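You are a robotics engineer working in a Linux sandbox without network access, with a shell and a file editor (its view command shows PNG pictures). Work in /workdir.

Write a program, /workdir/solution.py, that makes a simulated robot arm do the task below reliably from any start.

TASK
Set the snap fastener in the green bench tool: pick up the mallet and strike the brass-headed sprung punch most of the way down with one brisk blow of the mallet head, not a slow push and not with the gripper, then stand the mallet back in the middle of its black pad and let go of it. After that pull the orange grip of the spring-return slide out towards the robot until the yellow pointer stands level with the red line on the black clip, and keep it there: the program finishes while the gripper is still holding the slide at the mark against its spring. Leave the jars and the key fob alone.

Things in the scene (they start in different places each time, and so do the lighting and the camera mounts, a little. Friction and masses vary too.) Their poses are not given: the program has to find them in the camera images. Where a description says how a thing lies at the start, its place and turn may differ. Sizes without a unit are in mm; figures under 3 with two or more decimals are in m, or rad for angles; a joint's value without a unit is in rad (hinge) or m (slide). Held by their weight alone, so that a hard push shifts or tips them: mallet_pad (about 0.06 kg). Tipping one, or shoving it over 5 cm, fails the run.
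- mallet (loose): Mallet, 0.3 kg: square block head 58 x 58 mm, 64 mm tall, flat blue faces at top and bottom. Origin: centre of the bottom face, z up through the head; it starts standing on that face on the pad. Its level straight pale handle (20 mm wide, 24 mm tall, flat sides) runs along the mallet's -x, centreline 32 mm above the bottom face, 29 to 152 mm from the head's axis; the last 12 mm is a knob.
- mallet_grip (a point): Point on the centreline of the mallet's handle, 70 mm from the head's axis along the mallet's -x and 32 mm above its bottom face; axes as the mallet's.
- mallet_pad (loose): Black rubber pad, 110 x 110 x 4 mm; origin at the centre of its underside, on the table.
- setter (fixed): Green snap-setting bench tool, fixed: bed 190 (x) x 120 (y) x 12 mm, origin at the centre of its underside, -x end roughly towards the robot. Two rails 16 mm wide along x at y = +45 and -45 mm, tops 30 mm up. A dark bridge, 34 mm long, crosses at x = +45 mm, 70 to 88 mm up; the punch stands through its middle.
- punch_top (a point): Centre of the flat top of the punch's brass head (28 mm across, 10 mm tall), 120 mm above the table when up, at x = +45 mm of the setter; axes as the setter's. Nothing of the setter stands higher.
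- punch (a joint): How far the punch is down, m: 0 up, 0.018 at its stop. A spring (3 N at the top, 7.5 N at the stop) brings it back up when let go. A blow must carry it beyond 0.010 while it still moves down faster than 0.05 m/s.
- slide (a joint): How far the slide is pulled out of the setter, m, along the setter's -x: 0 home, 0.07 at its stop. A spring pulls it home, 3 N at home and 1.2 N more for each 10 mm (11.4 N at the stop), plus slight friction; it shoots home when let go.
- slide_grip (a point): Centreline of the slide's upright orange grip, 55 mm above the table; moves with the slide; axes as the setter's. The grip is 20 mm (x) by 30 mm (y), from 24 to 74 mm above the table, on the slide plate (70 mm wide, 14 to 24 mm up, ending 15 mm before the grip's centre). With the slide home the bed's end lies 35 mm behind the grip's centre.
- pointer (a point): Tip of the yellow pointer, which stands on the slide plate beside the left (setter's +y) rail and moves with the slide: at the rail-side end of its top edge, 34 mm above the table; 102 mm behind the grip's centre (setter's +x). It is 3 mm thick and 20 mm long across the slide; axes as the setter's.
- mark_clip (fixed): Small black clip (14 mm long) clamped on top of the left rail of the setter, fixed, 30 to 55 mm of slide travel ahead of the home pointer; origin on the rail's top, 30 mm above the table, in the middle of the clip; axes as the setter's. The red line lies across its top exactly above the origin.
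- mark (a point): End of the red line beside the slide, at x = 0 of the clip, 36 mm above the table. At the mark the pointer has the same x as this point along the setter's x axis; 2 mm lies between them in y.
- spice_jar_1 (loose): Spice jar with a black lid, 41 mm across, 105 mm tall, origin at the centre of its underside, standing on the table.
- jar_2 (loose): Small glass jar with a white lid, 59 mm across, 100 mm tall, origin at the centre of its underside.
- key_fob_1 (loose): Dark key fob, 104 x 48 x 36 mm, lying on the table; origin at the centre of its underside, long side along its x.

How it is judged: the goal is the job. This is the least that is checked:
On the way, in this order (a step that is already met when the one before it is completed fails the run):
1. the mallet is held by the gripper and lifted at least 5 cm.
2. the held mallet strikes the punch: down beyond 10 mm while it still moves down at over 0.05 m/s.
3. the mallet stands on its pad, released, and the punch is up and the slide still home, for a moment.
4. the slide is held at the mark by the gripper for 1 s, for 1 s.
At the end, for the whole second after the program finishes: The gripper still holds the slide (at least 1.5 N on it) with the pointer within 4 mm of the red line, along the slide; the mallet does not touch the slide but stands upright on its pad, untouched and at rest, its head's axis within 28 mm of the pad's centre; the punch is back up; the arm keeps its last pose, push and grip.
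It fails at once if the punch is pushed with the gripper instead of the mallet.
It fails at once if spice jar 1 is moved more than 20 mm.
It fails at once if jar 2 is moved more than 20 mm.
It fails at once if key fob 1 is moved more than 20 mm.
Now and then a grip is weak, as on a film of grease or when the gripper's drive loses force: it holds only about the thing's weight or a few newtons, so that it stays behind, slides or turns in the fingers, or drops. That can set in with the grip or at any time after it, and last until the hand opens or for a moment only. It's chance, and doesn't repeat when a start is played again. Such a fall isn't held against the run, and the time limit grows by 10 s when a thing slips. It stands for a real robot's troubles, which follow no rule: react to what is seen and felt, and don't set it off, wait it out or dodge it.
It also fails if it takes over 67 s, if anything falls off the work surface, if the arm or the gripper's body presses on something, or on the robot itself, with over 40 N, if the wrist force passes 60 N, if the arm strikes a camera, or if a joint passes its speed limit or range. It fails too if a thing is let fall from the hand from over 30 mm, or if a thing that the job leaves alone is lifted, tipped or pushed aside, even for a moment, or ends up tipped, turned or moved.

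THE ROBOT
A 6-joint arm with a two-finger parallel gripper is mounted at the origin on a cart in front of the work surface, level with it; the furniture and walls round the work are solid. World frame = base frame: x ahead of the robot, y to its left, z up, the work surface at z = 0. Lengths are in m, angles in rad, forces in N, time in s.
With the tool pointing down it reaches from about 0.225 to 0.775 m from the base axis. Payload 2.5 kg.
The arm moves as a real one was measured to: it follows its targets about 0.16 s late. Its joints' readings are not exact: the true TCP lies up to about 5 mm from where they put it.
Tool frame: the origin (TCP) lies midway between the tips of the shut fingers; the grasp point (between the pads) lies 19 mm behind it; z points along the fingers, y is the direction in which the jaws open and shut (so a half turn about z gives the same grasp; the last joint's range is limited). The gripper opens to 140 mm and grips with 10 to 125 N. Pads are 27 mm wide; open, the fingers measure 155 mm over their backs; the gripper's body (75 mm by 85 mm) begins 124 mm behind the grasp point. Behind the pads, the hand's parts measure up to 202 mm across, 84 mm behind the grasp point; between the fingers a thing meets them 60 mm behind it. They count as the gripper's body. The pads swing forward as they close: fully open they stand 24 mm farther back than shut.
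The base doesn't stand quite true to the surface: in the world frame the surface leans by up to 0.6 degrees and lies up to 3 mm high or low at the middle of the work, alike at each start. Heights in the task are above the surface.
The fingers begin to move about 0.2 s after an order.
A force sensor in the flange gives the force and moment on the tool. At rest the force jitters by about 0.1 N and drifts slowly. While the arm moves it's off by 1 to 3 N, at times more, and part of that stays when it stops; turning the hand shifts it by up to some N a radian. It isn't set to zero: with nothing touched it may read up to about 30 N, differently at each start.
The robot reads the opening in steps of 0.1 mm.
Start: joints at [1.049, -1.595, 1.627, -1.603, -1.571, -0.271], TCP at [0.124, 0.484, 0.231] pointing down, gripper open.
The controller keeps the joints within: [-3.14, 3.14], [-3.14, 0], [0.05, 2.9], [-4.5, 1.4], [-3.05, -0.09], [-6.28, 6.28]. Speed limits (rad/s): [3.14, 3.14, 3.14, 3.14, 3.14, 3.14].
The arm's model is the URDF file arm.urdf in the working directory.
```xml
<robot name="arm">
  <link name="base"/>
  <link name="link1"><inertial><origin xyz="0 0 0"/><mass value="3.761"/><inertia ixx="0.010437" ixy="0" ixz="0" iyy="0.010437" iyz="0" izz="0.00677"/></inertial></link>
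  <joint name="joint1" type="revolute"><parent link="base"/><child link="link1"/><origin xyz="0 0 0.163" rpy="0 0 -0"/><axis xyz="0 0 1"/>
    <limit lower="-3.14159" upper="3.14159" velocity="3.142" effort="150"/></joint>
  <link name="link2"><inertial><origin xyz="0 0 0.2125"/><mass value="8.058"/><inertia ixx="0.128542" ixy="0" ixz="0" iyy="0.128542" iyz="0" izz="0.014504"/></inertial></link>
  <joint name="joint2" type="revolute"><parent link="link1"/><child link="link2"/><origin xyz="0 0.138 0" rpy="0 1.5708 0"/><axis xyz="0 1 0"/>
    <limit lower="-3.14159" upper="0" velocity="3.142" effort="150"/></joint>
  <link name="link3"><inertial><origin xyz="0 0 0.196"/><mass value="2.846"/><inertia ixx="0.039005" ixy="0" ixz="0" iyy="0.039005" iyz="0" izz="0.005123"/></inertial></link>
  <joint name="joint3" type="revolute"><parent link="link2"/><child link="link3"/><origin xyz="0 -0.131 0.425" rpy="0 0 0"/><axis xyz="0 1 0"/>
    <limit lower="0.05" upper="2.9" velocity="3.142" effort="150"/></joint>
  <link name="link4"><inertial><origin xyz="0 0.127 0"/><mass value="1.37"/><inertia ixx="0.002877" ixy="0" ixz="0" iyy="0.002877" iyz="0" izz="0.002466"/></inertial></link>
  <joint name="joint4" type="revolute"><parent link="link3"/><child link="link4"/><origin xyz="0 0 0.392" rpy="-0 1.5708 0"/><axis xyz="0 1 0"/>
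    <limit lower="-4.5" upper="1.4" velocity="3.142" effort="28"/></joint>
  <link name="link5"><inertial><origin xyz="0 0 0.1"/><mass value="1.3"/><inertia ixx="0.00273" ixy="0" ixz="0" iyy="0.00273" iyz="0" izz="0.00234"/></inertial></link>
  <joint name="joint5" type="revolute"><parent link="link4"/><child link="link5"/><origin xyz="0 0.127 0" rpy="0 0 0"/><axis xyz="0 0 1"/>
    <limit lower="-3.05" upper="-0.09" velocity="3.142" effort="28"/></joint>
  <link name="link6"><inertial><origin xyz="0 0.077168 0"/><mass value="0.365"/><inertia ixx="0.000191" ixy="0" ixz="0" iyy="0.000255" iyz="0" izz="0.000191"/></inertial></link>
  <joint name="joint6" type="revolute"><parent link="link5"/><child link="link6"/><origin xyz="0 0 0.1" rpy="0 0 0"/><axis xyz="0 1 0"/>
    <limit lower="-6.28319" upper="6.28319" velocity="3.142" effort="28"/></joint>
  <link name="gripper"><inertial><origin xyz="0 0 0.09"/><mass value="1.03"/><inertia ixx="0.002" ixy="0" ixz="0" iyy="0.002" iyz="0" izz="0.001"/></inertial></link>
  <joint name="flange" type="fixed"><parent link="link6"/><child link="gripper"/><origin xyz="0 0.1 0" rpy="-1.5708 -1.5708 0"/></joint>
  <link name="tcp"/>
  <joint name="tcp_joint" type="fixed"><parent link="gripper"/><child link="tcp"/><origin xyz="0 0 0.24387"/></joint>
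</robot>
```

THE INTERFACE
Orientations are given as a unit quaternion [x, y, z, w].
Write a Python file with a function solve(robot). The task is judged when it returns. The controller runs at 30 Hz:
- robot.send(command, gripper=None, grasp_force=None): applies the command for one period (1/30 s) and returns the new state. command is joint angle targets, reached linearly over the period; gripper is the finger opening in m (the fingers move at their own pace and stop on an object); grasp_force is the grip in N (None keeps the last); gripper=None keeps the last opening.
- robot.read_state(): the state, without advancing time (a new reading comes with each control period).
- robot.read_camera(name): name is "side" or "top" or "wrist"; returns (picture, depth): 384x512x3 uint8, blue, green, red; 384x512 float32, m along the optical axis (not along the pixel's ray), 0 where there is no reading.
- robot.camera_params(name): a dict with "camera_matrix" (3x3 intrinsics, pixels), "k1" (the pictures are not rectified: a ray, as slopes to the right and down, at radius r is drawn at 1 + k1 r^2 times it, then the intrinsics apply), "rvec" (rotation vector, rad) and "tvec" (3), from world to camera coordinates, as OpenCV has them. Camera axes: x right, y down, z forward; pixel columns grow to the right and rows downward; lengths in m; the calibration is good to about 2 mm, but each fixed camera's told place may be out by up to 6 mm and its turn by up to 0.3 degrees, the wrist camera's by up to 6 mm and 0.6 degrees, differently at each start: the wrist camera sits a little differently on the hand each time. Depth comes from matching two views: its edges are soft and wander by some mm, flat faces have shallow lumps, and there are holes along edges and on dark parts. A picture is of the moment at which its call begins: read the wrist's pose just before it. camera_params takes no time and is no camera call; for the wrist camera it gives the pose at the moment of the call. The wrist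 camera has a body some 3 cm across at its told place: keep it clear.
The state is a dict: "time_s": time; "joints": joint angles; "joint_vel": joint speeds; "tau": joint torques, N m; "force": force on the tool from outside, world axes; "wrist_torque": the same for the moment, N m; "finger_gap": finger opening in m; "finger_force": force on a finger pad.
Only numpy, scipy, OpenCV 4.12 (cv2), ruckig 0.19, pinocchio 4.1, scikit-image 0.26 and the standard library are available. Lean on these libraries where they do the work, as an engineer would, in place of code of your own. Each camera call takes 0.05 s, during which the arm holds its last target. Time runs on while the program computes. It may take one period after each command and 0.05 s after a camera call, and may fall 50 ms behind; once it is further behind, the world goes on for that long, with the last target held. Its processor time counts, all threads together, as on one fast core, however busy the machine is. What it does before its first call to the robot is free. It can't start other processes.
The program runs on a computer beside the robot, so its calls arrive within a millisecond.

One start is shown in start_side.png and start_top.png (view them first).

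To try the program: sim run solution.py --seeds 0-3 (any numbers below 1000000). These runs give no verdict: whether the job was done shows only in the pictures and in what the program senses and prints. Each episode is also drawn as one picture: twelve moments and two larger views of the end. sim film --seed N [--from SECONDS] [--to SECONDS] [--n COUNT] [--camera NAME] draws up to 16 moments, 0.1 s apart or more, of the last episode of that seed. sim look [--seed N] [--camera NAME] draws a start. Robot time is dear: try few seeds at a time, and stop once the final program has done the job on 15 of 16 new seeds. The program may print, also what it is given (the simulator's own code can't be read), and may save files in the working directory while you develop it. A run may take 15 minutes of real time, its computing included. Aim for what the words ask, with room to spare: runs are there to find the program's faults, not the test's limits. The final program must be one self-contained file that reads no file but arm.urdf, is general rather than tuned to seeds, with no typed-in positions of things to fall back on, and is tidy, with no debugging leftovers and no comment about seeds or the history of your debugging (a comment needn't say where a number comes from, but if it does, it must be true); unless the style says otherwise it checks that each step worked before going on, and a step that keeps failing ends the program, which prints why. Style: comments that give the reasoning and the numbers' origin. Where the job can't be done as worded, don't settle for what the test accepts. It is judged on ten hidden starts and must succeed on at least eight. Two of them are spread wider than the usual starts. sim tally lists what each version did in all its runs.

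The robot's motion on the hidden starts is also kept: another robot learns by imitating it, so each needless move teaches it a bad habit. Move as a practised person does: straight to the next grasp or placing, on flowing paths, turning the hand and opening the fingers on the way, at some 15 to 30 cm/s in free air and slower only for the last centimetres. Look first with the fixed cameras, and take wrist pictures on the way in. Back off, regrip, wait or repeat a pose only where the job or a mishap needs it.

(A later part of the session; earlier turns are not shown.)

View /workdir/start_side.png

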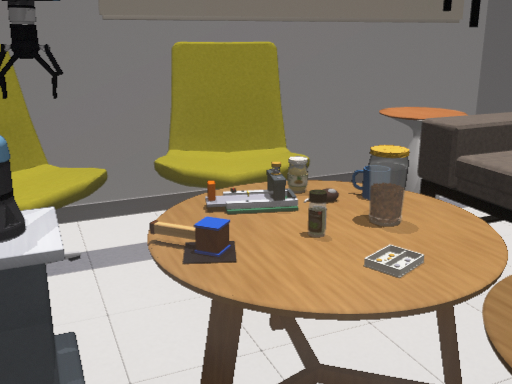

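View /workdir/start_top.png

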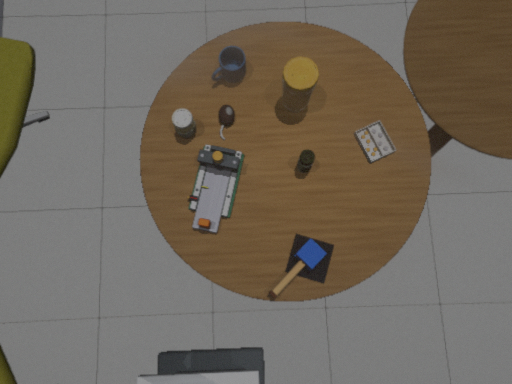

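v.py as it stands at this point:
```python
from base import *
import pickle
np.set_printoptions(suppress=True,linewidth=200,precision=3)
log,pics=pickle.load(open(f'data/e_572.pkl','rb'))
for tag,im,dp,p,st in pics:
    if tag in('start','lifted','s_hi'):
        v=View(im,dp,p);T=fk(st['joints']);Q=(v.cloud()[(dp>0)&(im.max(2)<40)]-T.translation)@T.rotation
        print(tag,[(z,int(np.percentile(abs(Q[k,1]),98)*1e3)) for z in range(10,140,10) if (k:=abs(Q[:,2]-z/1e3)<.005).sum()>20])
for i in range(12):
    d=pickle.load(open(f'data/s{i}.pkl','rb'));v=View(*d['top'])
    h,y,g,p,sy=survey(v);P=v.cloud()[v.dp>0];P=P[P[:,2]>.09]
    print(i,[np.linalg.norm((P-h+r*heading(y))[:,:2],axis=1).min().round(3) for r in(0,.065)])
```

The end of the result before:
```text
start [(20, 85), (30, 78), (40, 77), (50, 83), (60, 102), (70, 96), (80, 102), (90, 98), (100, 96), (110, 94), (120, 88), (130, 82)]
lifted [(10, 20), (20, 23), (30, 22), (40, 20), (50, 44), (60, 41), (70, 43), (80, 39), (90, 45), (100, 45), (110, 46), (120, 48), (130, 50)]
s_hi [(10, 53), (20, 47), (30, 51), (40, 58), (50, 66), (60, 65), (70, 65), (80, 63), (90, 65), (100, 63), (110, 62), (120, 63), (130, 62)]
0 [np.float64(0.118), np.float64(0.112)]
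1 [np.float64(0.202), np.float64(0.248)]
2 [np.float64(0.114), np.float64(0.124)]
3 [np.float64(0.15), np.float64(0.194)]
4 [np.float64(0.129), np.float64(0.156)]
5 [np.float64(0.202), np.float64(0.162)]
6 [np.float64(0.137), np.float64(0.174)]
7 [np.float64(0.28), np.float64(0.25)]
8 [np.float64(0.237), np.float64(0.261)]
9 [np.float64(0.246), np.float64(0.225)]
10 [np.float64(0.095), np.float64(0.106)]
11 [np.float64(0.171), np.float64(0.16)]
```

```bash
cd /workdir; cat > solution.py <<'E'
"""Set a snap: strike the punch with the mallet, put the mallet back, hold the slide at its mark.

The top camera gives the layout (to about a centimetre); wrist pictures taken on the way in give
the millimetres. Units are m, rad, N and s.

The "hand" frame is the tool frame turned half round its x axis: origin at the TCP, z up the
fingers, x towards the wrist camera, jaws along y. A pose is [x, y, z, yaw, pitch, roll] of that
frame, so a hand that points straight down has zero pitch and roll.
"""
from collections import namedtuple

import cv2
import numpy as np
import pinocchio as pin
import ruckig
from scipy import ndimage

cv2.setNumThreads(1)  # the time of all threads is charged, so more of them gain nothing

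# Sizes from the task description.
DT = 1 / 30
HEAD_SIDE, HEAD_HEIGHT = 0.058, 0.064
HANDLE_HEIGHT, HANDLE_END = 0.032, 0.152
PAD_SIDE, PAD_HEIGHT = 0.110, 0.004
PUNCH_HEIGHT = 0.120
GRIP_HEIGHT, GRIP_TOP = 0.055, 0.074
GRIP_TO_PUNCH = 0.175    # slide home: 35 mm to the bed's end, 95 to its centre, 45 to the punch
GRIP_TO_POINTER = 0.102
POINTER_HEIGHT = 0.029   # middle of the blade, which stands from 24 to 34 mm
MARK_HEIGHT = 0.036
TIP_TO_GRASP = 0.019

# Choices.
LEVER = 0.065        # head's axis to the fingers: near the head, for little moment on the pads
OPENING = 0.046      # 13 mm each side of handle or grip, and narrow enough for a crowded table
MALLET_FORCE = 90    # the pads must resist about 0.5 N m in the blow
SLIDE_FORCE = 40     # several times the spring's 11.4 N
SPEED = 0.28         # in free air
TURN_RADIUS = 0.19   # a turn counts as this much path per radian: 1.5 rad/s at SPEED
BLOW_DEPTH = 0.0155  # well beyond the 10 mm that are needed, short of the stop at 18 mm
BACKSWING = 0.050    # from the mallet's face to the punch when the blow starts
ATTEMPTS = 4

UP = np.array([0.0, 0.0, 1.0])
LIFT = np.array([0.0, 0.0, 1.0, 0.0, 0.0, 0.0])
FLIP = pin.SE3(np.diag([1.0, -1.0, -1.0]), np.zeros(3))
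# The mallet in the hand frame when it is held properly; its head is then under the camera.
PROPER_HOLD = pin.SE3(np.eye(3), np.array([LEVER, 0.0, TIP_TO_GRASP - HANDLE_HEIGHT]))
# Lowest points of the hand: fingertips, and knuckles as measured with the wrist camera's depth.
HAND_POINTS = np.array([[0, y, 0] for y in (-0.03, 0, 0.03)] + [[0, y, 0.045] for y in (-0.055, 0.055)])
# Lowest points of the mallet in its own frame: bottom face and underside of the handle.
MALLET_POINTS = np.array([[x, y, 0] for x in (-0.029, 0, 0.029) for y in (-0.029, 0, 0.029)]
                         + [[-x, 0, 0.018] for x in np.linspace(0.05, HANDLE_END, 5)])

MODEL = pin.buildModelFromUrdf("arm.urdf")
DATA = MODEL.createData()
TCP = MODEL.getFrameId("tcp")


class Failure(Exception):
    """The job cannot go on."""


# ---------------------------------------------------------------- geometry

def wrap(angle):
    return (angle + np.pi) % (2 * np.pi) - np.pi


def heading(yaw):
    return np.array([np.cos(yaw), np.sin(yaw), 0.0])


def frame(position, yaw, pitch=0.0, roll=0.0):
    return pin.SE3(pin.rpy.rpyToMatrix(roll, pitch, yaw), np.array(position, float))


def pose_of(placement):
    return np.r_[placement.translation, pin.rpy.matrixToRpy(placement.rotation)[::-1]]


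def transform(placement, points):
    return points @ placement.rotation.T + placement.translation


def separation(a, b):
    """Distance and angle between two frames."""
    change = a.actInv(b)
    return np.linalg.norm(change.translation), np.linalg.norm(pin.log3(change.rotation))


def hand_frame(joints):
    pin.framesForwardKinematics(MODEL, DATA, joints)
    return DATA.oMf[TCP] * FLIP


def joints_for(pose, joints):
    """Newton's method from the last target, which is never more than a few centimetres off."""
    goal = frame(pose[:3], *pose[3:]) * FLIP
    for _ in range(10):
        error = pin.log6((hand_frame(joints) * FLIP).actInv(goal)).vector
        if np.linalg.norm(error) < 1e-6:
            if np.all((joints > MODEL.lowerPositionLimit) & (joints < MODEL.upperPositionLimit)):
                return joints
            break
        joints = joints + np.linalg.solve(pin.computeFrameJacobian(MODEL, DATA, joints, TCP), error)
    raise Failure(f"the pose {pose.round(3)} is out of reach")


# ---------------------------------------------------------------- motion

class Stroke:
    """A straight, jerk-limited change of pose from rest to rest."""

    def __init__(self, change, speed=SPEED, acceleration=0.9, jerk=6.0):
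        self.change = change
        length = max(np.linalg.norm(change[:3]), TURN_RADIUS * np.linalg.norm(change[3:]), 1e-5)
        limits = ruckig.InputParameter(1)
        limits.current_position, limits.target_position = [0.0], [length]
        limits.max_velocity, limits.max_acceleration, limits.max_jerk = [speed], [acceleration], [jerk]
        profile = ruckig.Trajectory(1)
        ruckig.Ruckig(1).calculate(limits, profile)
        self.duration = profile.duration
        self.times = np.linspace(0, self.duration, 10 + int(60 * self.duration))
        self.shares = np.array([profile.at_time(t)[0][0] for t in self.times]) / length

    def at(self, time):
        return self.change * np.interp(time, self.times, self.shares)

    def time_to_climb(self, height):
        """Time needed for the first (or, being symmetric, the last) `height` of the stroke."""
        return np.interp(height, self.shares * abs(self.change[2]), self.times, left=-np.inf)


class Arm:
    """Plays a sum of strokes. Overlapping strokes round off the corners of a path, and a
    correction from a picture is one more stroke, added without stopping."""

    def __init__(self, robot):
        self.robot = robot
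        self.state = robot.read_state()
        self.joints = self.state["joints"]
        self.origin = pose_of(self.hand)
        self.strokes = []
        self.clock = 0.0
        self.opening = self.force = None

    @property
    def hand(self):
        return hand_frame(self.state["joints"])

    @property
    def goal(self):
        return self.origin + sum(stroke.change for _, stroke in self.strokes)

    @property
    def target(self):
        return self.origin + sum(stroke.at(self.clock - start) for start, stroke in self.strokes)

    @property
    def time_left(self):
        return max((start + stroke.duration for start, stroke in self.strokes), default=0) - self.clock

    def add(self, stroke, delay=0.0):
        if self.time_left <= 0:
            self.origin, self.strokes = self.goal, []
        self.strokes.append((self.clock + delay, stroke))

    def change_to(self, pose):
        change = pose - self.goal
        change[3:] = wrap(change[3:])
        return change

    def steer(self, pose):
        """Bend the path under way so that it ends at `pose`."""
        self.add(Stroke(self.change_to(pose), 0.15, 0.6, 4.0))

    def brake(self):
        """Give up the planned strokes, slowing down along them for a fifth of a second."""
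        for pace in np.linspace(1, 0, 8)[1:-1]:
            self.step(pace)
        self.hold(self.target)

    def hold(self, pose):
        self.origin, self.strokes = pose, []

    def fingers(self, opening, force=None):
        self.opening, self.force = opening, force

    def step(self, pace=1.0):
        # The 0.05 s of a camera call is made up at once, which keeps the lagging arm's speed even.
        missed = self.robot.read_state()["time_s"] - self.state["time_s"]
        self.clock += pace * (DT + min(missed, 0.05))
        pose = self.target
        self.joints = joints_for(pose, self.joints)
        self.state = self.robot.send(self.joints, self.opening, self.force)

    def wait(self, duration):
        for _ in range(round(duration / DT)):
            self.step()

    def finish(self, settle=0.25):
        """Play out the strokes and let the arm, 0.16 s behind its targets, catch up."""
        self.wait(max(self.time_left, 0) + settle)

    def descend_to(self, height):
        """Play on until the hand is within `height` of its goal."""
        while np.linalg.norm(self.hand.translation - self.goal[:3]) > height and self.time_left > -0.3:
            self.step()

    def close(self, force):
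        """Shut the fingers; true if they stop on something as thick as the handle or the grip."""
        self.fingers(0.0, force)
        for _ in range(30):
            self.step()
            if self.state["finger_force"] > 0.7 * force:
                break
        self.wait(0.07)
        return self.holding()

    def holding(self):
        # Handle and grip are 20 mm thick; squeezing takes up to 4 mm off the reading.
        return 0.013 < self.state["finger_gap"] < 0.023 and self.state["finger_force"] > 0.5 * self.force

    def release(self):
        self.fingers(OPENING)
        for _ in range(60):
            self.step()
            if self.state["finger_gap"] > OPENING - 0.01:
                return
        raise Failure("the fingers do not open")


# ---------------------------------------------------------------- vision

class View:
    """One picture with its depth, and the camera that took it."""

    def __init__(self, robot, name, mount_error=None):
        self.hand = hand_frame(robot.read_state()["joints"])
        params = robot.camera_params(name)
        self.picture, self.depth = robot.read_camera(name)
        self.matrix, self.k1 = params["camera_matrix"], params["k1"]
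        self.camera = pin.SE3(cv2.Rodrigues(params["rvec"])[0], np.ravel(params["tvec"])).inverse()
        if mount_error is not None:
            self.camera = self.hand * mount_error * self.hand.actInv(self.camera)

    def rays(self, pixels):
        slopes = cv2.undistortPoints(np.array(pixels, float).reshape(-1, 1, 2), self.matrix,
                                     np.array([self.k1, 0, 0, 0]))[:, 0]
        return np.c_[slopes, np.ones(len(slopes))] @ self.camera.rotation.T

    def on_plane(self, pixels, point, normal=UP):
        rays, eye = self.rays(pixels), self.camera.translation
        return eye + rays * ((point - eye) @ normal / (rays @ normal))[:, None]

    def cloud(self, mask=True, stride=1):
        """World points of the masked pixels that have a depth, and those pixels."""
        pixels = np.argwhere(((self.depth > 0) & mask)[::stride, ::stride])[:, ::-1] * stride
        if len(pixels) == 0:
            return np.empty((0, 3)), pixels
        depths = self.depth[pixels[:, 1], pixels[:, 0], None]
        return self.camera.translation + self.rays(pixels) * depths, pixels

    def project(self, points):
        local = transform(self.camera.inverse(), points)
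        slopes = local[..., :2] / local[..., 2:]
        slopes = slopes * (1 + self.k1 * np.sum(slopes ** 2, axis=-1, keepdims=True))
        return slopes * self.matrix.diagonal()[:2] + self.matrix[:2, 2]

    def plan(self, placement, xs, ys):
        """The picture redrawn to scale on the xy plane of a frame, indexed [x, y]."""
        grid = np.stack(np.broadcast_arrays(xs[:, None], ys, 0.0), axis=-1)
        pixels = self.project(transform(placement, grid)).astype(np.float32)
        return cv2.remap(self.picture, pixels, None, cv2.INTER_LINEAR)


def colour_mask(picture, low, high):
    return cv2.inRange(cv2.cvtColor(picture, cv2.COLOR_BGR2HSV), low, high)


def blue_mask(picture):
    return colour_mask(picture, (88, 90, 50), (128, 255, 255))


def warm_mask(picture):
    """Orange, brass and wood: their hues overlap, but all stand out from grey and black."""
    return colour_mask(picture, (0, 90, 60), (38, 255, 255))


def blobs(mask, smallest, largest=np.inf):
    _, labels, stats, _ = cv2.connectedComponentsWithStats(mask.astype(np.uint8))
    areas = stats[:, cv2.CC_STAT_AREA]
    return [labels == i for i in np.argsort(-areas) if i and smallest <= areas[i] <= largest]


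def pixels_of(mask):
    return cv2.findNonZero(mask.astype(np.uint8))[:, 0]


def fit_table(points, centre):
    """Height of the table at `centre`, and each point's height above the table's plane."""
    terms = np.c_[points[:, :2] - centre[:2], np.ones(len(points))]
    plane = np.zeros(3)
    for band in (0.02, 0.008, 0.004, 0.002):
        near = abs(points[:, 2] - terms @ plane) < band
        if near.sum() < 100:
            raise Failure("the table is not in view")
        plane = np.linalg.lstsq(terms[near], points[near, 2], rcond=None)[0]
    return plane[2], points[:, 2] - terms @ plane


def table_height(view, centre):
    return fit_table(view.cloud(stride=5)[0], centre)[0]


def find_mount_error(view, gap):
    """Correction to the wrist camera's told pose, in the hand frame, from where the tips of the
    fully open fingers (27 mm wide, 24 mm behind the TCP) appear in its picture."""
    brightness = cv2.GaussianBlur(view.picture.max(axis=2).astype(np.float32), (0, 0), 0.7)
    true, seen = [], []
    for side in (1, -1):
        corner = np.array([0.0135, side * gap / 2, 0.024])
        inner = corner + np.linspace(0.003, 0.02, 10)[:, None] * [-1, 0, 0]
        front = corner + np.linspace(0.001, 0.005, 10)[:, None] * [0, side, 0]
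        outward = np.repeat([[0, -side, 0], [1, 0, 0]], 10, axis=0) * 0.0008
        outside, inside = (view.project(transform(view.hand, np.r_[inner, front] + sign * outward))
                           for sign in (1, -1))
        # Slide the two edges over the picture until both have the dark finger on their inside.
        shift = np.zeros(2)
        for steps in (np.arange(-18, 19), np.linspace(-1, 1, 21)):
            shifts = shift + np.dstack(np.meshgrid(steps, steps)).reshape(-1, 1, 2)
            light, dark = (ndimage.map_coordinates(brightness, (edge + shifts).T[::-1], order=1)
                           for edge in (outside, inside))
            contrast = np.sqrt(np.maximum(light - dark, 0)).mean(axis=0)
            shift = shifts[contrast.argmax(), 0]
        tip = view.hand.act(corner)
        true.append(corner)
        seen.append(view.hand.actInv(view.on_plane(view.project(tip) + shift, tip)[0]))
    # The tips' apparent spacing gives the camera's height, their skew its turn.
    eye, span = view.hand.actInv(view.camera.translation), seen[0] - seen[1]
    middle = eye + (np.mean(seen, axis=0) - eye) * gap / np.linalg.norm(span)
    error = frame(np.mean(true, axis=0), 0.0) * frame(middle, np.arctan2(-span[0], span[1])).inverse()
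    distance, angle = separation(error, pin.SE3.Identity())
    if distance > 0.012 or angle > 0.02:  # far beyond the mount's stated 6 mm and 0.6 degrees
        print("fingertips not made out; using the wrist camera's told pose")
        return pin.SE3.Identity()
    return error


def find_head(view, expected):
    """The mallet's frame from its upper blue face in a wrist picture, or None. Of the square's
    four directions the one nearest to the `expected` frame's x is taken."""
    blue = cv2.morphologyEx(blue_mask(view.picture), cv2.MORPH_OPEN, np.ones((7, 7)))
    for blob in blobs(blue, 900):
        blob = blob.astype(np.uint8)
        points, _ = view.cloud(cv2.erode(blob, np.ones((13, 13))) > 0, 2)  # depth's edges are soft
        if len(points) < 40:
            continue
        centre = points.mean(axis=0)
        axes = np.linalg.svd(points - centre, full_matrices=False)[2]
        normal = axes[2] * np.sign(axes[2] @ (view.camera.translation - centre))
        outline = cv2.findContours(blob, cv2.RETR_EXTERNAL, cv2.CHAIN_APPROX_NONE)[0][0]
        flat = (view.on_plane(outline, centre, normal) - centre) @ axes[:2].T
        square = cv2.minAreaRect((1000 * flat).astype(np.float32))
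        if max(abs(np.array(square[1]) / 1000 - HEAD_SIDE)) > 0.008:
            continue
        corners = centre + cv2.boxPoints(square) @ axes[:2] / 1000
        x = max(corners - np.roll(corners, 1, axis=0), key=lambda edge: edge @ expected.rotation[:, 0])
        x /= np.linalg.norm(x)
        return pin.SE3(np.c_[x, np.cross(normal, x), normal], corners.mean(axis=0) - HEAD_HEIGHT * normal)
    return None


def handle_yaw(points, heights, head):
    """Yaw of a mallet with a level handle: the ray from its head along which a narrow ridge runs."""
    offsets = (points - head)[(heights > 0.025) & (heights < 0.06), :2]
    radii = np.linalg.norm(offsets, axis=1)
    offsets = offsets[(radii > 0.045) & (radii < HANDLE_END)]
    yaws = np.radians(np.arange(-180, 180, 2))
    behind = offsets @ [np.cos(yaws), np.sin(yaws)] < 0
    aside = abs(offsets @ [-np.sin(yaws), np.cos(yaws)])
    ridge, flanks = behind & (aside < 0.011), behind & (aside > 0.016) & (aside < 0.03)
    return yaws[np.argmax(ridge.sum(axis=0) - flanks.sum(axis=0))]


def find_pad(view, near):
    """Centre of the square that covers most black and least wood close to `near`."""
    cell = 0.002
    steps = np.arange(-60, 61) * cell
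    plan = view.plan(frame(near, 0.0), steps, steps)
    wood, brightness = warm_mask(plan) > 0, plan.max(axis=2)
    black = ~wood & (brightness < 0.65 * np.median(brightness))
    evidence = black.astype(np.float32) - wood
    x, y = np.meshgrid(steps[20:-20], steps[20:-20], indexing="ij")
    scores = []
    for yaw in np.radians(np.arange(0, 90, 5)):
        extent = np.maximum(abs(x * np.cos(yaw) + y * np.sin(yaw)), abs(y * np.cos(yaw) - x * np.sin(yaw)))
        scores.append(cv2.matchTemplate(evidence, (extent < PAD_SIDE / 2).astype(np.float32), cv2.TM_CCORR))
    if np.max(scores) * cell ** 2 < 0.2 * PAD_SIDE ** 2:  # the mallet hides about half of it
        raise Failure("the black pad is not to be seen")
    _, i, j = np.unravel_index(np.argmax(scores), np.shape(scores))
    return near + np.array([i - 20, j - 20, 0]) * cell


def find_stripe(view, slide, height, x_range, y_range, tint):
    """x in the `slide` frame of a thin coloured stripe that lies across the slide, or None."""
    cell = 0.0005
    xs, ys = np.arange(*x_range, cell), np.arange(*y_range, cell)
    plan = view.plan(slide * frame(height * UP, 0.0), xs, ys).astype(np.float32)
    strength = tint(*cv2.split(plan)) / (plan.max(axis=2) + 20)  # a ratio: the hand casts shadows
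    strength = cv2.blur(np.maximum(strength, 0), (24, 1))
    # Only what is narrow along x counts, which leaves out the wood beside the setter.
    ridge = cv2.morphologyEx(strength, cv2.MORPH_TOPHAT, np.ones((25, 1)))
    i, j = np.unravel_index(ridge.argmax(), ridge.shape)
    if ridge[i, j] < 0.12:
        return None
    weights = np.maximum(ridge[:, j] - 0.4 * ridge[i, j], 0) * (abs(xs - xs[i]) < 0.007)
    return np.average(xs, weights=weights)


def find_pointer(view, slide):
    return find_stripe(view, slide, POINTER_HEIGHT, (0.02, 0.125), (0.005, 0.04),
                       lambda b, g, r: np.minimum(g, r) - b)


def find_mark(view, slide):
    return find_stripe(view, slide, MARK_HEIGHT, (0.02, 0.1), (0.025, 0.065),
                       lambda b, g, r: r - g - abs(g - b))


class Scene:
    """The layout as the top camera sees it, with a height map for planning paths.

    Things are told apart by colour and depth, but placed by cutting the pixels' rays at their
    known heights, as this camera's depth is off by up to a centimetre."""

    CELL, SIZE = 0.005, 400  # the map covers 1 m all round the base

    def __init__(self, view):
        points, pixels = view.cloud(view.depth < 1.25 * view.camera.translation[2])
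        near = (points[:, 0] > 0.2) & (np.hypot(*points[:, :2].T) < 0.98) & (points[:, 2] > -0.04)
        points, pixels = points[near], pixels[near]
        _, heights = fit_table(points, np.zeros(2))
        relief = np.zeros(view.depth.shape)
        relief[pixels[:, 1], pixels[:, 0]] = heights

        def tops(mask, area, height):
            """Centres of the blobs of roughly this area that stand roughly this high."""
            size = area * (view.matrix[0, 0] / (view.camera.translation[2] - height)) ** 2
            found = [blob for blob in blobs(mask, 0.4 * size, 2.2 * size)
                     if abs(np.percentile(relief[blob], 75) - height) < 0.022]
            found.sort(key=lambda blob: abs(blob.sum() - size))
            return [view.on_plane(pixels_of(blob), height * UP).mean(axis=0) * [1, 1, 0] for blob in found]

        blue = cv2.morphologyEx(blue_mask(view.picture), cv2.MORPH_OPEN, np.ones((3, 3)))
        heads = tops(blue, HEAD_SIDE ** 2, PAD_HEIGHT + HEAD_HEIGHT)
        if not heads:
            raise Failure("the mallet's blue face is not to be seen")
        self.mallet = frame(heads[0] + PAD_HEIGHT * UP, handle_yaw(points, heights, heads[0]))
        self.pad = find_pad(view, self.mallet.translation)

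        warm = warm_mask(view.picture)
        punches = tops(warm, np.pi * 0.014 ** 2, PUNCH_HEIGHT)
        pairs = [(abs(np.linalg.norm(punch - grip) - GRIP_TO_PUNCH), grip, punch)
                 for grip in tops(warm, 0.022 * 0.032, GRIP_TOP) for punch in punches]
        misfit, self.grip, self.punch = min(pairs, key=lambda pair: pair[0], default=(np.inf, 0, 0))
        if misfit > 0.015:
            raise Failure("the setter's grip and punch are not to be seen")
        self.setter_yaw = np.arctan2(*(self.punch - self.grip)[1::-1])

        x, y, _ = transform(self.mallet.inverse(), points).T
        of_mallet = (np.maximum(abs(x), abs(y)) < 0.048) | ((x < 0) & (x > -0.165) & (abs(y) < 0.022))
        solid = (heights > 0.016) & ~of_mallet
        self.heights = np.zeros((self.SIZE, self.SIZE), np.float32)
        np.maximum.at(self.heights, self.cells(points[solid]), heights[solid])
        # Widened by 20 mm for the camera's error and for what it cannot see behind things.
        self.roof = cv2.dilate(self.heights, cv2.getStructuringElement(cv2.MORPH_ELLIPSE, (9, 9)))

    def cells(self, points):
        index = np.clip(np.round(points[..., :2] / self.CELL).astype(int) + self.SIZE // 2, 0, self.SIZE - 1)
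        return index[..., 0], index[..., 1]

    def register(self, mallet):
        """The top camera's error is much the same all over the table, so the shift that the
        wrist camera finds for the mallet also holds for everything else."""
        shift = (mallet.act(HEAD_HEIGHT * UP) - self.mallet.translation) * [1, 1, 0]
        self.pad, self.grip, self.punch = self.pad + shift, self.grip + shift, self.punch + shift

    def lowest_safe(self, pose, body):
        """Lowest z of the hand at which its `body` points pass 20 mm above the things below."""
        points = transform(frame(pose[:3] * [1, 1, 0], *pose[3:]), body)
        return np.max(self.roof[self.cells(points)] + 0.02 - points[:, 2])

    def parking_yaw(self):
        """Yaw for the mallet on its pad. Parallel to the slide the handle is out of the slide's
        way and the hand is part-way round to its next grasp; it departs from that to make room."""
        taken = self.heights > 0
        lane = np.mgrid[-0.1:0:0.004, -0.04:0.04:0.004, 0:1].reshape(3, -1).T  # slide and fingers
        taken[self.cells(transform(frame(self.grip, self.setter_yaw), lane))] = True
        room = cv2.distanceTransform((~taken).astype(np.uint8), cv2.DIST_L2, 3) * self.CELL
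        body = np.r_[MALLET_POINTS, transform(PROPER_HOLD.inverse(), HAND_POINTS)]

        def cost(turn):
            gaps = room[self.cells(transform(frame(self.pad, self.setter_yaw + turn), body))]
            return abs(turn) + 50 * np.maximum(0.04 - gaps, 0).sum()

        return self.setter_yaw + min(np.radians(np.arange(-100, 101, 5)), key=cost)


# ---------------------------------------------------------------- the job

Sample = namedtuple("Sample", "time height force")


class Job:
    def __init__(self, robot):
        self.robot = robot
        self.arm = Arm(robot)
        self.mount_error = find_mount_error(View(robot, "wrist"), self.arm.state["finger_gap"])
        self.scene = Scene(View(robot, "top"))
        self.parking_yaw = self.scene.parking_yaw()
        self.mallet = self.scene.mallet  # where it last stood
        self.hold = None                 # the mallet in the hand frame, while it is held
        self.registered = False

    def look(self):
        return View(self.robot, "wrist", self.mount_error)

    def travel(self, pose, rise, drop):
        """Start one arc to `pose`: up, across and down, overlapped as far as the things below
        allow. The first `rise` and the last `drop` of it stay upright."""
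        arm, start = self.arm, self.arm.goal
        body = HAND_POINTS
        if self.hold is not None:
            body = np.r_[body, transform(self.hold, MALLET_POINTS)]
        change = arm.change_to(pose)
        shares = np.linspace(0, 1, 50)
        floor = np.array([self.scene.lowest_safe(start + share * change, body) for share in shares])
        bend = 0.025  # spare height over which the corners are rounded
        first = max(start[2] + (rise + bend if rise else 0), floor.max())
        last = max(pose[2] + (drop + bend if drop else 0), floor.max())
        up, down = Stroke((first - start[2]) * LIFT), Stroke((pose[2] - last) * LIFT, 0.2, 0.5, 3.0)
        across = Stroke(change - up.change - down.change)
        floor = np.interp(across.shares, shares, floor)
        length = np.linalg.norm(change[:2]) + TURN_RADIUS * np.linalg.norm(change[3:])
        left, arriving = across.shares * length > 0.004, (1 - across.shares) * length > 0.004
        lead = up.time_to_climb(np.maximum(floor - start[2], rise or -1)) - across.times
        trail = down.time_to_climb(np.maximum(floor - pose[2], drop or -1)) + across.times
        delay = np.max(lead[left], initial=0)
        end = delay + np.max(trail[arriving], initial=across.duration)
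        arm.add(up)
        arm.add(across, delay)
        arm.add(down, max(end - down.duration, up.duration))

    def see_hold(self, view):
        """Measure how the mallet sits in the hand; true if it is still held as it was gripped."""
        mallet = find_head(view, view.hand * self.hold)
        if mallet is None:
            return False
        self.hold = view.hand.actInv(mallet)
        distance, angle = separation(self.hold, self.first_hold)
        print("DBG hold", round(self.arm.state["time_s"], 2), (pose_of(self.hold) * 1000).round(1))
        return self.arm.holding() and distance < 0.005 and angle < 0.05

    def pick_mallet(self):
        arm = self.arm
        arm.fingers(OPENING)
        self.travel(pose_of(self.mallet * PROPER_HOLD.inverse()), 0, 0.085)
        arm.descend_to(0.115)
        view = self.look()
        mallet = find_head(view, self.mallet)
        if mallet is None:
            raise Failure("the wrist camera does not find the mallet")
        if not self.registered:
            self.scene.register(mallet)
            self.registered = True
        print("DBG shift", (pose_of(mallet) - pose_of(self.mallet)).round(4), self.scene.pad - mallet.translation)
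        self.mallet = frame(mallet.act(HEAD_HEIGHT * UP) - HEAD_HEIGHT * UP, pose_of(mallet)[3])
        arm.steer(pose_of(self.mallet * PROPER_HOLD.inverse()))
        arm.finish(0.0)  # the fingers start later than the arm lags
        self.hold = self.first_hold = PROPER_HOLD
        return arm.close(MALLET_FORCE)

    def strike(self):
        arm, punch = self.arm, self.scene.punch
        yaw = arm.goal[3] + wrap(self.parking_yaw - arm.goal[3]) / 2

        def poised(table):
            return pose_of(frame(punch + (table + PUNCH_HEIGHT + BACKSWING) * UP, yaw)
                           * frame(-self.hold.translation, 0.0))

        lifted = arm.goal[2] + 0.02
        self.travel(poised(self.mallet.translation[2] - PAD_HEIGHT), 0.03, 0)
        while arm.hand.translation[2] < lifted:
            arm.step()
        if not self.see_hold(self.look()):
            return False
        arm.descend_to(0.06)
        view = self.look()
        if not self.see_hold(view):
            return False
        table = table_height(view, punch)
        arm.steer(poised(table))
        arm.finish(0.0)
        swing = (BACKSWING + BLOW_DEPTH + 0.0045) * LIFT
        down, up = Stroke(-swing, 0.3, 2.2, 30.0), Stroke(swing, 0.3, 2.2, 30.0)
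        contact = arm.goal[2] - BACKSWING
        arm.add(down)
        arm.add(up, down.duration)
        samples = []
        while arm.time_left > 0.05:
            arm.step()
            samples.append([arm.state["time_s"], contact - arm.hand.translation[2], arm.state["force"][2]])
        times, depth, force = np.array(samples).T
        speed = np.gradient(depth, times)
        print("DBG blow", (depth * 1000).round(1), (force - 1.4 * np.gradient(speed, times) - force[0]).round(1))
        return self.see_hold(self.look())

    def park_mallet(self):
        arm, pad = self.arm, self.scene.pad

        def hovering(top):
            return pose_of(frame([*pad[:2], top + 0.0015], self.parking_yaw) * frame(-self.hold.translation, 0.0))

        self.travel(hovering(self.mallet.translation[2]), 0, 0.03)
        arm.descend_to(0.08)
        view = self.look()
        if not self.see_hold(view):
            return False
        arm.steer(hovering(table_height(view, pad) + PAD_HEIGHT))
        arm.descend_to(0.012)
        free = arm.state["force"][2]
        z0 = arm.goal[2]
        arm.add(Stroke(-0.008 * LIFT, 0.005), max(arm.time_left, 0))
        while arm.state["force"][2] - free < 4 and arm.time_left > 0:
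            arm.step()
        print("DBG touch", arm.hand.translation[2] - z0, arm.target[2] - z0)
        arm.hold(arm.target + (arm.hand.translation[2] - arm.target[2]) * LIFT)
        arm.release()
        self.hold = None
        return True

    def pull_slide(self):
        arm, scene = self.arm, self.scene
        slide = frame(scene.grip, scene.setter_yaw)
        outward = np.r_[-heading(scene.setter_yaw), 0, 0, 0]

        def grasp():
            return pose_of(slide * frame([-0.001, 0, GRIP_HEIGHT - TIP_TO_GRASP], np.pi / 2))

        self.travel(grasp(), 0.06, 0.065)
        arm.descend_to(0.095)
        view = self.look()
        slide.translation[2] = table_height(view, scene.grip)
        pointer = find_pointer(view, slide)
        print("DBG pointer", pointer, find_mark(view, slide))
        slide = slide * frame([pointer - GRIP_TO_POINTER, 0, 0], 0.0)
        arm.steer(grasp())
        arm.finish(0.0)
        if not arm.close(SLIDE_FORCE):
            return False
        for _ in range(4):
            view = self.look()
            pointer, mark = find_pointer(view, slide), find_mark(view, slide)
            print("DBG pointer", pointer, mark, arm.state["finger_gap"], arm.state["finger_force"])
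            if abs(pointer - mark) < 0.0012:
                break
            arm.add(Stroke((pointer - mark) * outward, 0.08, 0.3, 2.0))
            arm.finish(0.35)
        arm.wait(1.3)
        self.look()
        return arm.holding()

    def run(self):
        for f in (self.pick_mallet, self.strike, self.park_mallet, self.pull_slide):
            if not f():
                print("DBG SLIP", f.__name__, self.arm.state)
                self.arm.brake()
                for _ in range(6):
                    self.look()
                    self.arm.wait(0.4)
                return


def solve(robot):
    try:
        Job(robot).run()
    except Failure as failure:
        print("stopped:", failure)
E
cat > devtail.py <<'E'

import pickle as _pk
_solve=solve
class _Rec:
    def __init__(s,r): s.r=r; s.log=[]; s.pics=[]; s.read_state=r.read_state
    def camera_params(s,n): s.p=s.r.camera_params(n); return s.p
    def read_camera(s,n):
        st=s.r.read_state(); im,dp=s.r.read_camera(n); s.pics.append((n,im,dp,s.p,st)); return im,dp
    def send(s,q,g=None,f=None):
        st=s.r.send(q,g,f); s.log.append((q,g,st)); return st
def solve(robot):
    r=_Rec(robot)
    try: _solve(r)
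    finally:
        p=[p for p in r.pics if p[0]=='top'][0][3]
        n='data/r_%d.pkl'%(int(abs(p['tvec'][0])*1e7)%100000); _pk.dump((r.log,r.pics),open(n,'wb')); print(n)
E
cat > go.sh <<'E'
cat solution.py devtail.py > dev.py; sim run dev.py --seeds $1
E
cat > off.py <<'E'
from solution import *
import pickle,time
np.set_printoptions(suppress=True,linewidth=200,precision=2)
class Fake:
    def __init__(s,im,dp,p,st): s.a=im,dp,p,st
    def read_state(s): return s.a[3]
    def camera_params(s,n): return s.a[2]
    def read_camera(s,n): return s.a[:2]
def V(*a,m=None): return View(Fake(*a),'',m)
if __name__=='__main__':
  for i in range(12):
    d=pickle.load(open(f'data/s{i}.pkl','rb'));t=time.process_time()
    e=find_mount_error(V(*d['wrist'],d['state']),.14);t1=time.process_time()
    s=Scene(V(*d['top'],d['state']));y=s.parking_yaw()
    print(i,pose_of(e)[:4]*1e3,pose_of(s.mallet)[:4],(s.pad-s.mallet.translation)*1e3,s.grip,np.degrees([s.setter_yaw,y]),'%.3f %.3f'%(t1-t,time.process_time()-t1))
E
python3 off.py
```

```text
0 [ 4.72  1.7  -3.18 -4.02] [ 0.6  -0.37  0.   -1.5 ] [2. 8. 0.] [0.51 0.03 0.  ] [-22.14 -17.14] 0.061 0.106
1 [ 3.8  -3.65 -2.17 -4.72] [ 0.45 -0.38  0.   -0.77] [ 0. -4.  0.] [ 0.52 -0.07  0.  ] [9.54 9.54] 0.011 0.042
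2 [ 5.57  1.61 -0.67  4.6 ] [ 0.62 -0.35  0.   -1.12] [-2. -2.  0.] [ 0.51 -0.04  0.  ] [-19.65 -19.65] 0.010 0.038
3 [ 1.34  0.34 -4.03 -4.47] [ 0.53 -0.36  0.   -0.59] [ 0. -2.  0.] [ 0.53 -0.04  0.  ] [-2.72 -7.72] 0.010 0.038
4 [ 0.02  0.51  3.03 -9.14] [ 0.57 -0.34  0.   -1.01] [ 0. -4.  0.] [0.45 0.02 0.  ] [-20.27 -20.27] 0.010 0.039
5 [-2.9   1.92  0.7   4.58] [ 0.51 -0.37  0.   -1.33] [-4. -4.  0.] [ 0.45 -0.11  0.  ] [-13.58 -13.58] 0.010 0.038
6 [ 2.    2.02 -5.89 -4.37] [ 0.55 -0.39  0.   -0.31] [ 8. -8.  0.] [ 0.4  -0.14  0.  ] [-9.84 -9.84] 0.010 0.040
7 [ 1.99 -0.84 -3.01 -8.58] [ 0.44 -0.32  0.   -1.4 ] [ 4. -2.  0.] [ 0.5  -0.04  0.  ] [-14.98 -14.98] 0.011 0.039
8 [ 2.97 -1.17 -2.86  4.41] [ 0.48 -0.41  0.   -1.01] [6. 2. 0.] [ 0.48 -0.    0.  ] [4.35 4.35] 0.011 0.040
9 [ 0.73  3.03 -2.77  0.11] [ 0.42 -0.28  0.   -1.4 ] [ 0. -8.  0.] [ 0.46 -0.14  0.  ] [3.71 3.71] 0.010 0.039
10 [ 4.28 -3.54  1.31 -4.78] [ 0.63 -0.34  0.   -1.08] [-2. -2.  0.] [ 0.5  -0.04  0.  ] [-18.18  -8.18] 0.010 0.040
11 [6.03 2.8  0.65 5.15] [ 0.48 -0.3   0.   -0.91] [-2.  4.  0.] [ 0.41 -0.06  0.  ] [-21.91 -21.91] 0.011 0.041
```

```bash
cd /workdir; python3 - <<'E'
s=open('solution.py').read()
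s=s.replace('fully open fingers (27 mm wide, 24 mm behind the TCP) appear','fully open fingers appear')
s=s.replace("        corner = np.array([0.0135, side * gap / 2, 0.024])\n","        # Open tips stand 24 mm behind the TCP; 11 mm is where the pictures show their near edge.\n        corner = np.array([0.011, side * gap / 2, 0.024])\n")
open('solution.py','w').write(s)
E
sh go.sh 8-11
```

```text
seed 8: ran (18.45 s)
  peaks (forces smoothed over 0.04 s; joint_speed as a share of its limit): {'wrist_N': 7.71, 'joint_speed': 0.32}
  printed:
    DBG shift [-0.0036  0.0004 -0.0002 -0.0272  0.0078 -0.0093] [0.00676639 0.0018711  0.00021501]
    DBG hold 5.22 [ 63.6  -0.1 -14.1   2.   12.9  -8.9]
    DBG hold 6.63 [ 64.    0.3 -14.1  -1.9  12.   -7.3]
    DBG blow [-49.  -49.2 -49.3 -49.  -47.8 -45.6 -41.9 -36.5 -29.6 -21.7 -13.5  -5.5
       1.7   7.2  11.4  14.2  15.9  16.2  15.1  12.3   7.8   1.6  -5.6 -13.5
     -21.5 -28.9] [-0.  -0.3 -0.1  0.3  0.7  0.8  0.3 -0.4 -0.4 -0.5 -1.1 -0.6  2.8  5.5
      6.1  6.6  7.   6.3  5.2  4.2  2.7  1.7 -0.1  1.1  0.3  1. ]
    DBG hold 7.88 [ 64.   -0.1 -14.    3.3  10.9  -6.2]
    DBG hold 9.9 [ 63.7  -0.2 -14.1   2.7  12.8  -5.7]
    DBG touch -0.002459447231785483 -0.0030118153689698834
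    DBG pointer 0.10562484361143265 0.07213299961588478
    DBG pointer 0.10153567810019913 0.06898807994524978 0.018906 41.536540389060974
    DBG pointer 0.06936364303106808 0.0688178865792097 0.018906 41.03851139545441
    data/r_59111.pkl
seed 9: ran (15.98 s)
  peaks (forces smoothed over 0.04 s; joint_speed as a share of its limit): {'wrist_N': 7.99, 'joint_speed': 0.4}
  printed:
    DBG shift [-0.0103 -0.0036  0.0011  0.0029  0.0005 -0.008 ] [ 0.00051168 -0.00793756 -0.00112369]
    DBG hold 4.68 [ 63.4  -1.  -14.   15.3   2.7  -5.9]
    DBG hold 5.37 [ 63.1   0.1 -14.    1.2   2.7  -6.8]
    DBG blow [-49.1 -49.2 -49.3 -48.9 -47.8 -45.6 -41.8 -36.4 -29.6 -21.7 -13.4  -5.4
       1.7   7.2  11.4  14.2  15.9  16.2  15.2  12.3   7.8   1.7  -5.6 -13.5
     -21.5 -28.9] [-0.  -0.3 -0.6 -0.6 -0.1  0.7  1.4  0.8  0.6  0.1 -0.1 -0.6  2.8  3.3
      4.6  5.7  6.4  5.9  4.7  2.7  1.8  0.8 -1.6 -1.3 -0.3  0.1]
    DBG hold 6.58 [ 63.3  -0.1 -14.    1.1   2.   -5.5]
    DBG hold 7.93 [ 63.   -0.5 -14.    2.3   3.2  -6.2]
    DBG touch -0.0016436817185978836 -0.0021949033085109926
    DBG pointer 0.10338623951898478 0.06535725407573026
    DBG pointer 0.1026554634813806 0.06541994739490119 0.018906 41.396546959877014
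    DBG pointer 0.0658095008836991 0.06524848468189907 0.018906 40.57919204235077
    data/r_64361.pkl
seed 10: ran (16.42 s)
  peaks (forces smoothed over 0.04 s; joint_speed as a share of its limit): {'wrist_N': 8.56, 'joint_speed': 0.37}
  printed:
    DBG shift [-0.0021 -0.0031 -0.001   0.0209  0.007   0.0023] [-0.00391035 -0.00246571  0.00095082]
    DBG hold 5.22 [ 64.6  -0.  -13.6  -5.1   8.3   1.7]
    DBG hold 5.97 [ 64.1   0.1 -13.5  -4.9  10.   -0. ]
    DBG blow [-48.9 -49.2 -49.2 -49.  -47.9 -45.7 -41.9 -36.5 -29.7 -21.9 -13.5  -5.5
       1.6   7.2  11.4  14.2  15.8  16.2  15.1  12.3   7.7   1.6  -5.6 -13.5
     -21.5 -29. ] [-0.1  0.1  0.3  0.4  1.4  1.7  1.5  1.   0.8  1.3 -0.2  0.3  4.8  4.7
      6.4  7.   7.5  6.5  5.9  5.   3.   1.5 -0.2 -0.1  0.3  0.2]
    DBG hold 7.15 [ 64.3  -0.1 -13.5   4.   10.3   1.7]
    DBG hold 8.4 [ 64.6  -0.2 -13.6  -3.7   9.    3.6]
    DBG touch -0.00157837589534085 -0.0020522585499714863
    DBG pointer 0.10271304616740552 0.0604210185216231
    DBG pointer 0.10104712548635916 0.0608941208602594 0.018906 41.67635142803192
    DBG pointer 0.061401387114085354 0.060638949637611496 0.018906 41.097362637519836
    data/r_95349.pkl
seed 11: ran (16.08 s)
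  peaks (forces smoothed over 0.04 s; joint_speed as a share of its limit): {'wrist_N': 9.75, 'joint_speed': 0.36}
  printed:
    DBG shift [ 0.0029 -0.0018 -0.0004  0.0298  0.0216 -0.0098] [-0.00065809  0.00329419  0.00044157]
    DBG hold 4.85 [ 62.8   0.3 -13.7  10.6  11.6 -10.8]
    DBG hold 5.47 [ 62.7   0.6 -13.6   3.9  10.8 -11.8]
    DBG blow [-49.2 -49.3 -49.3 -49.  -47.9 -45.6 -41.8 -36.3 -29.5 -21.7 -13.5  -5.5
       1.6   7.2  11.3  14.2  15.9  16.2  15.1  12.2   7.7   1.6  -5.6 -13.5
     -21.5 -28.9] [-0.  -0.2 -0.3 -0.1  0.2  0.3  0.6  1.4  1.5  1.6  0.3  0.4  2.8  3.9
      4.9  5.7  6.3  6.   5.2  3.2  2.1  1.2 -1.2 -1.1 -0.1  0.7]
    DBG hold 6.68 [ 63.2   0.1 -13.6   7.3  10.5 -12. ]
    DBG hold 7.83 [ 63.3   0.  -13.7   8.7  11.9 -11.5]
    DBG touch -0.0018396053042777083 -0.0023193304142850035
    DBG pointer 0.10206984550514088 0.05032433954008311
    DBG pointer 0.10219335629318924 0.05318479295482809 0.018906 41.47943437099457
    DBG pointer 0.05373921923489604 0.05335404586299437 0.018906 40.29452383518219
    data/r_35043.pkl
seed 8 drawn, picture: /workdir/pics/film_18_8.png
seed 9 drawn, picture: /workdir/pics/film_18_9.png
seed 10 drawn, picture: /workdir/pics/film_18_10.png
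seed 11 drawn, picture: /workdir/pics/film_18_11.png
4 run
```

View /workdir/pics/film_18_9.png

```bash
cd /workdir; cat > plot.py <<'E'
from off import *
import sys
rows=[]
for f in sys.argv[1:]:
    log,pics=pickle.load(open(f'data/r_{f}.pkl','rb'))
    t=np.array([l[2]['time_s'] for l in log]);P=np.array([pose_of(hand_frame(l[2]['joints'])) for l in log]);v=np.linalg.norm(np.gradient(P[:,:3],t,axis=0),axis=1)
    im=np.full((330,1900,3),255,np.uint8);k=1200/max(20,t[-1])
    def pl(x,y,c): cv2.polylines(im,[np.c_[x,320-y].astype(np.int32)],False,c,1,16)
    for y in(0,.1,.2,.3): pl(np.array([0,1900]),np.array([y,y])*800,(220,220,220))
    for s in range(int(t[-1])+1): cv2.putText(im,str(s),(int(s*k),12),0,.35,(0,0,0))
    pl(t*k,v*800,(0,0,255));pl(t*k,P[:,2]*800,(255,0,0));pl(t*k,P[:,3]*60+160,(0,150,0));pl(t*k,np.array([l[2]['finger_gap'] for l in log])*800,(0,0,0))
    for p in pics: cv2.circle(im,(int(p[4]['time_s']*k),25),3,(0,0,0),-1)
    s=np.r_[0,np.cumsum(np.linalg.norm(np.diff(P[:,:2],axis=0),axis=1))];m=s>.7
    pl(1220+(s[m]-.7)*600,P[m,2]*600,(255,0,255));rows.append(im)
    print(f,'gaps',[(round(a,2),round(b,3)) for a,b in zip(t[1:].tolist(),np.diff(t).tolist()) if b>.09],t[0])
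cv2.imwrite('pics/a.png',np.vstack(rows))
E
python3 plot.py 59111 64361 95349
```

View /workdir/pics/a.png

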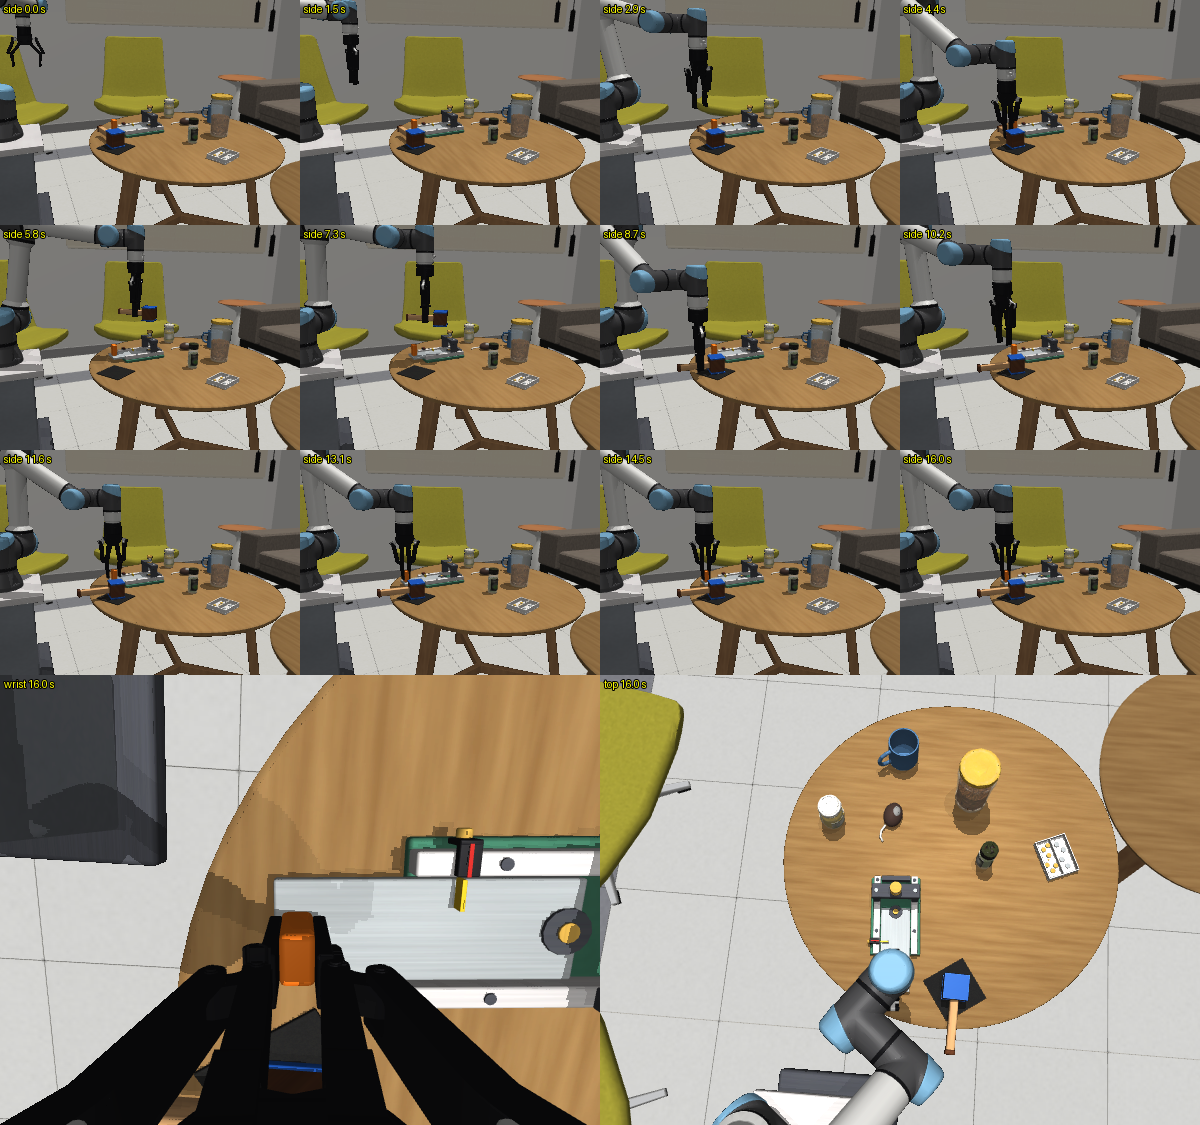

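```text
59111 gaps [] 0.1333
64361 gaps [] 0.1333
95349 gaps [] 0.1333
```

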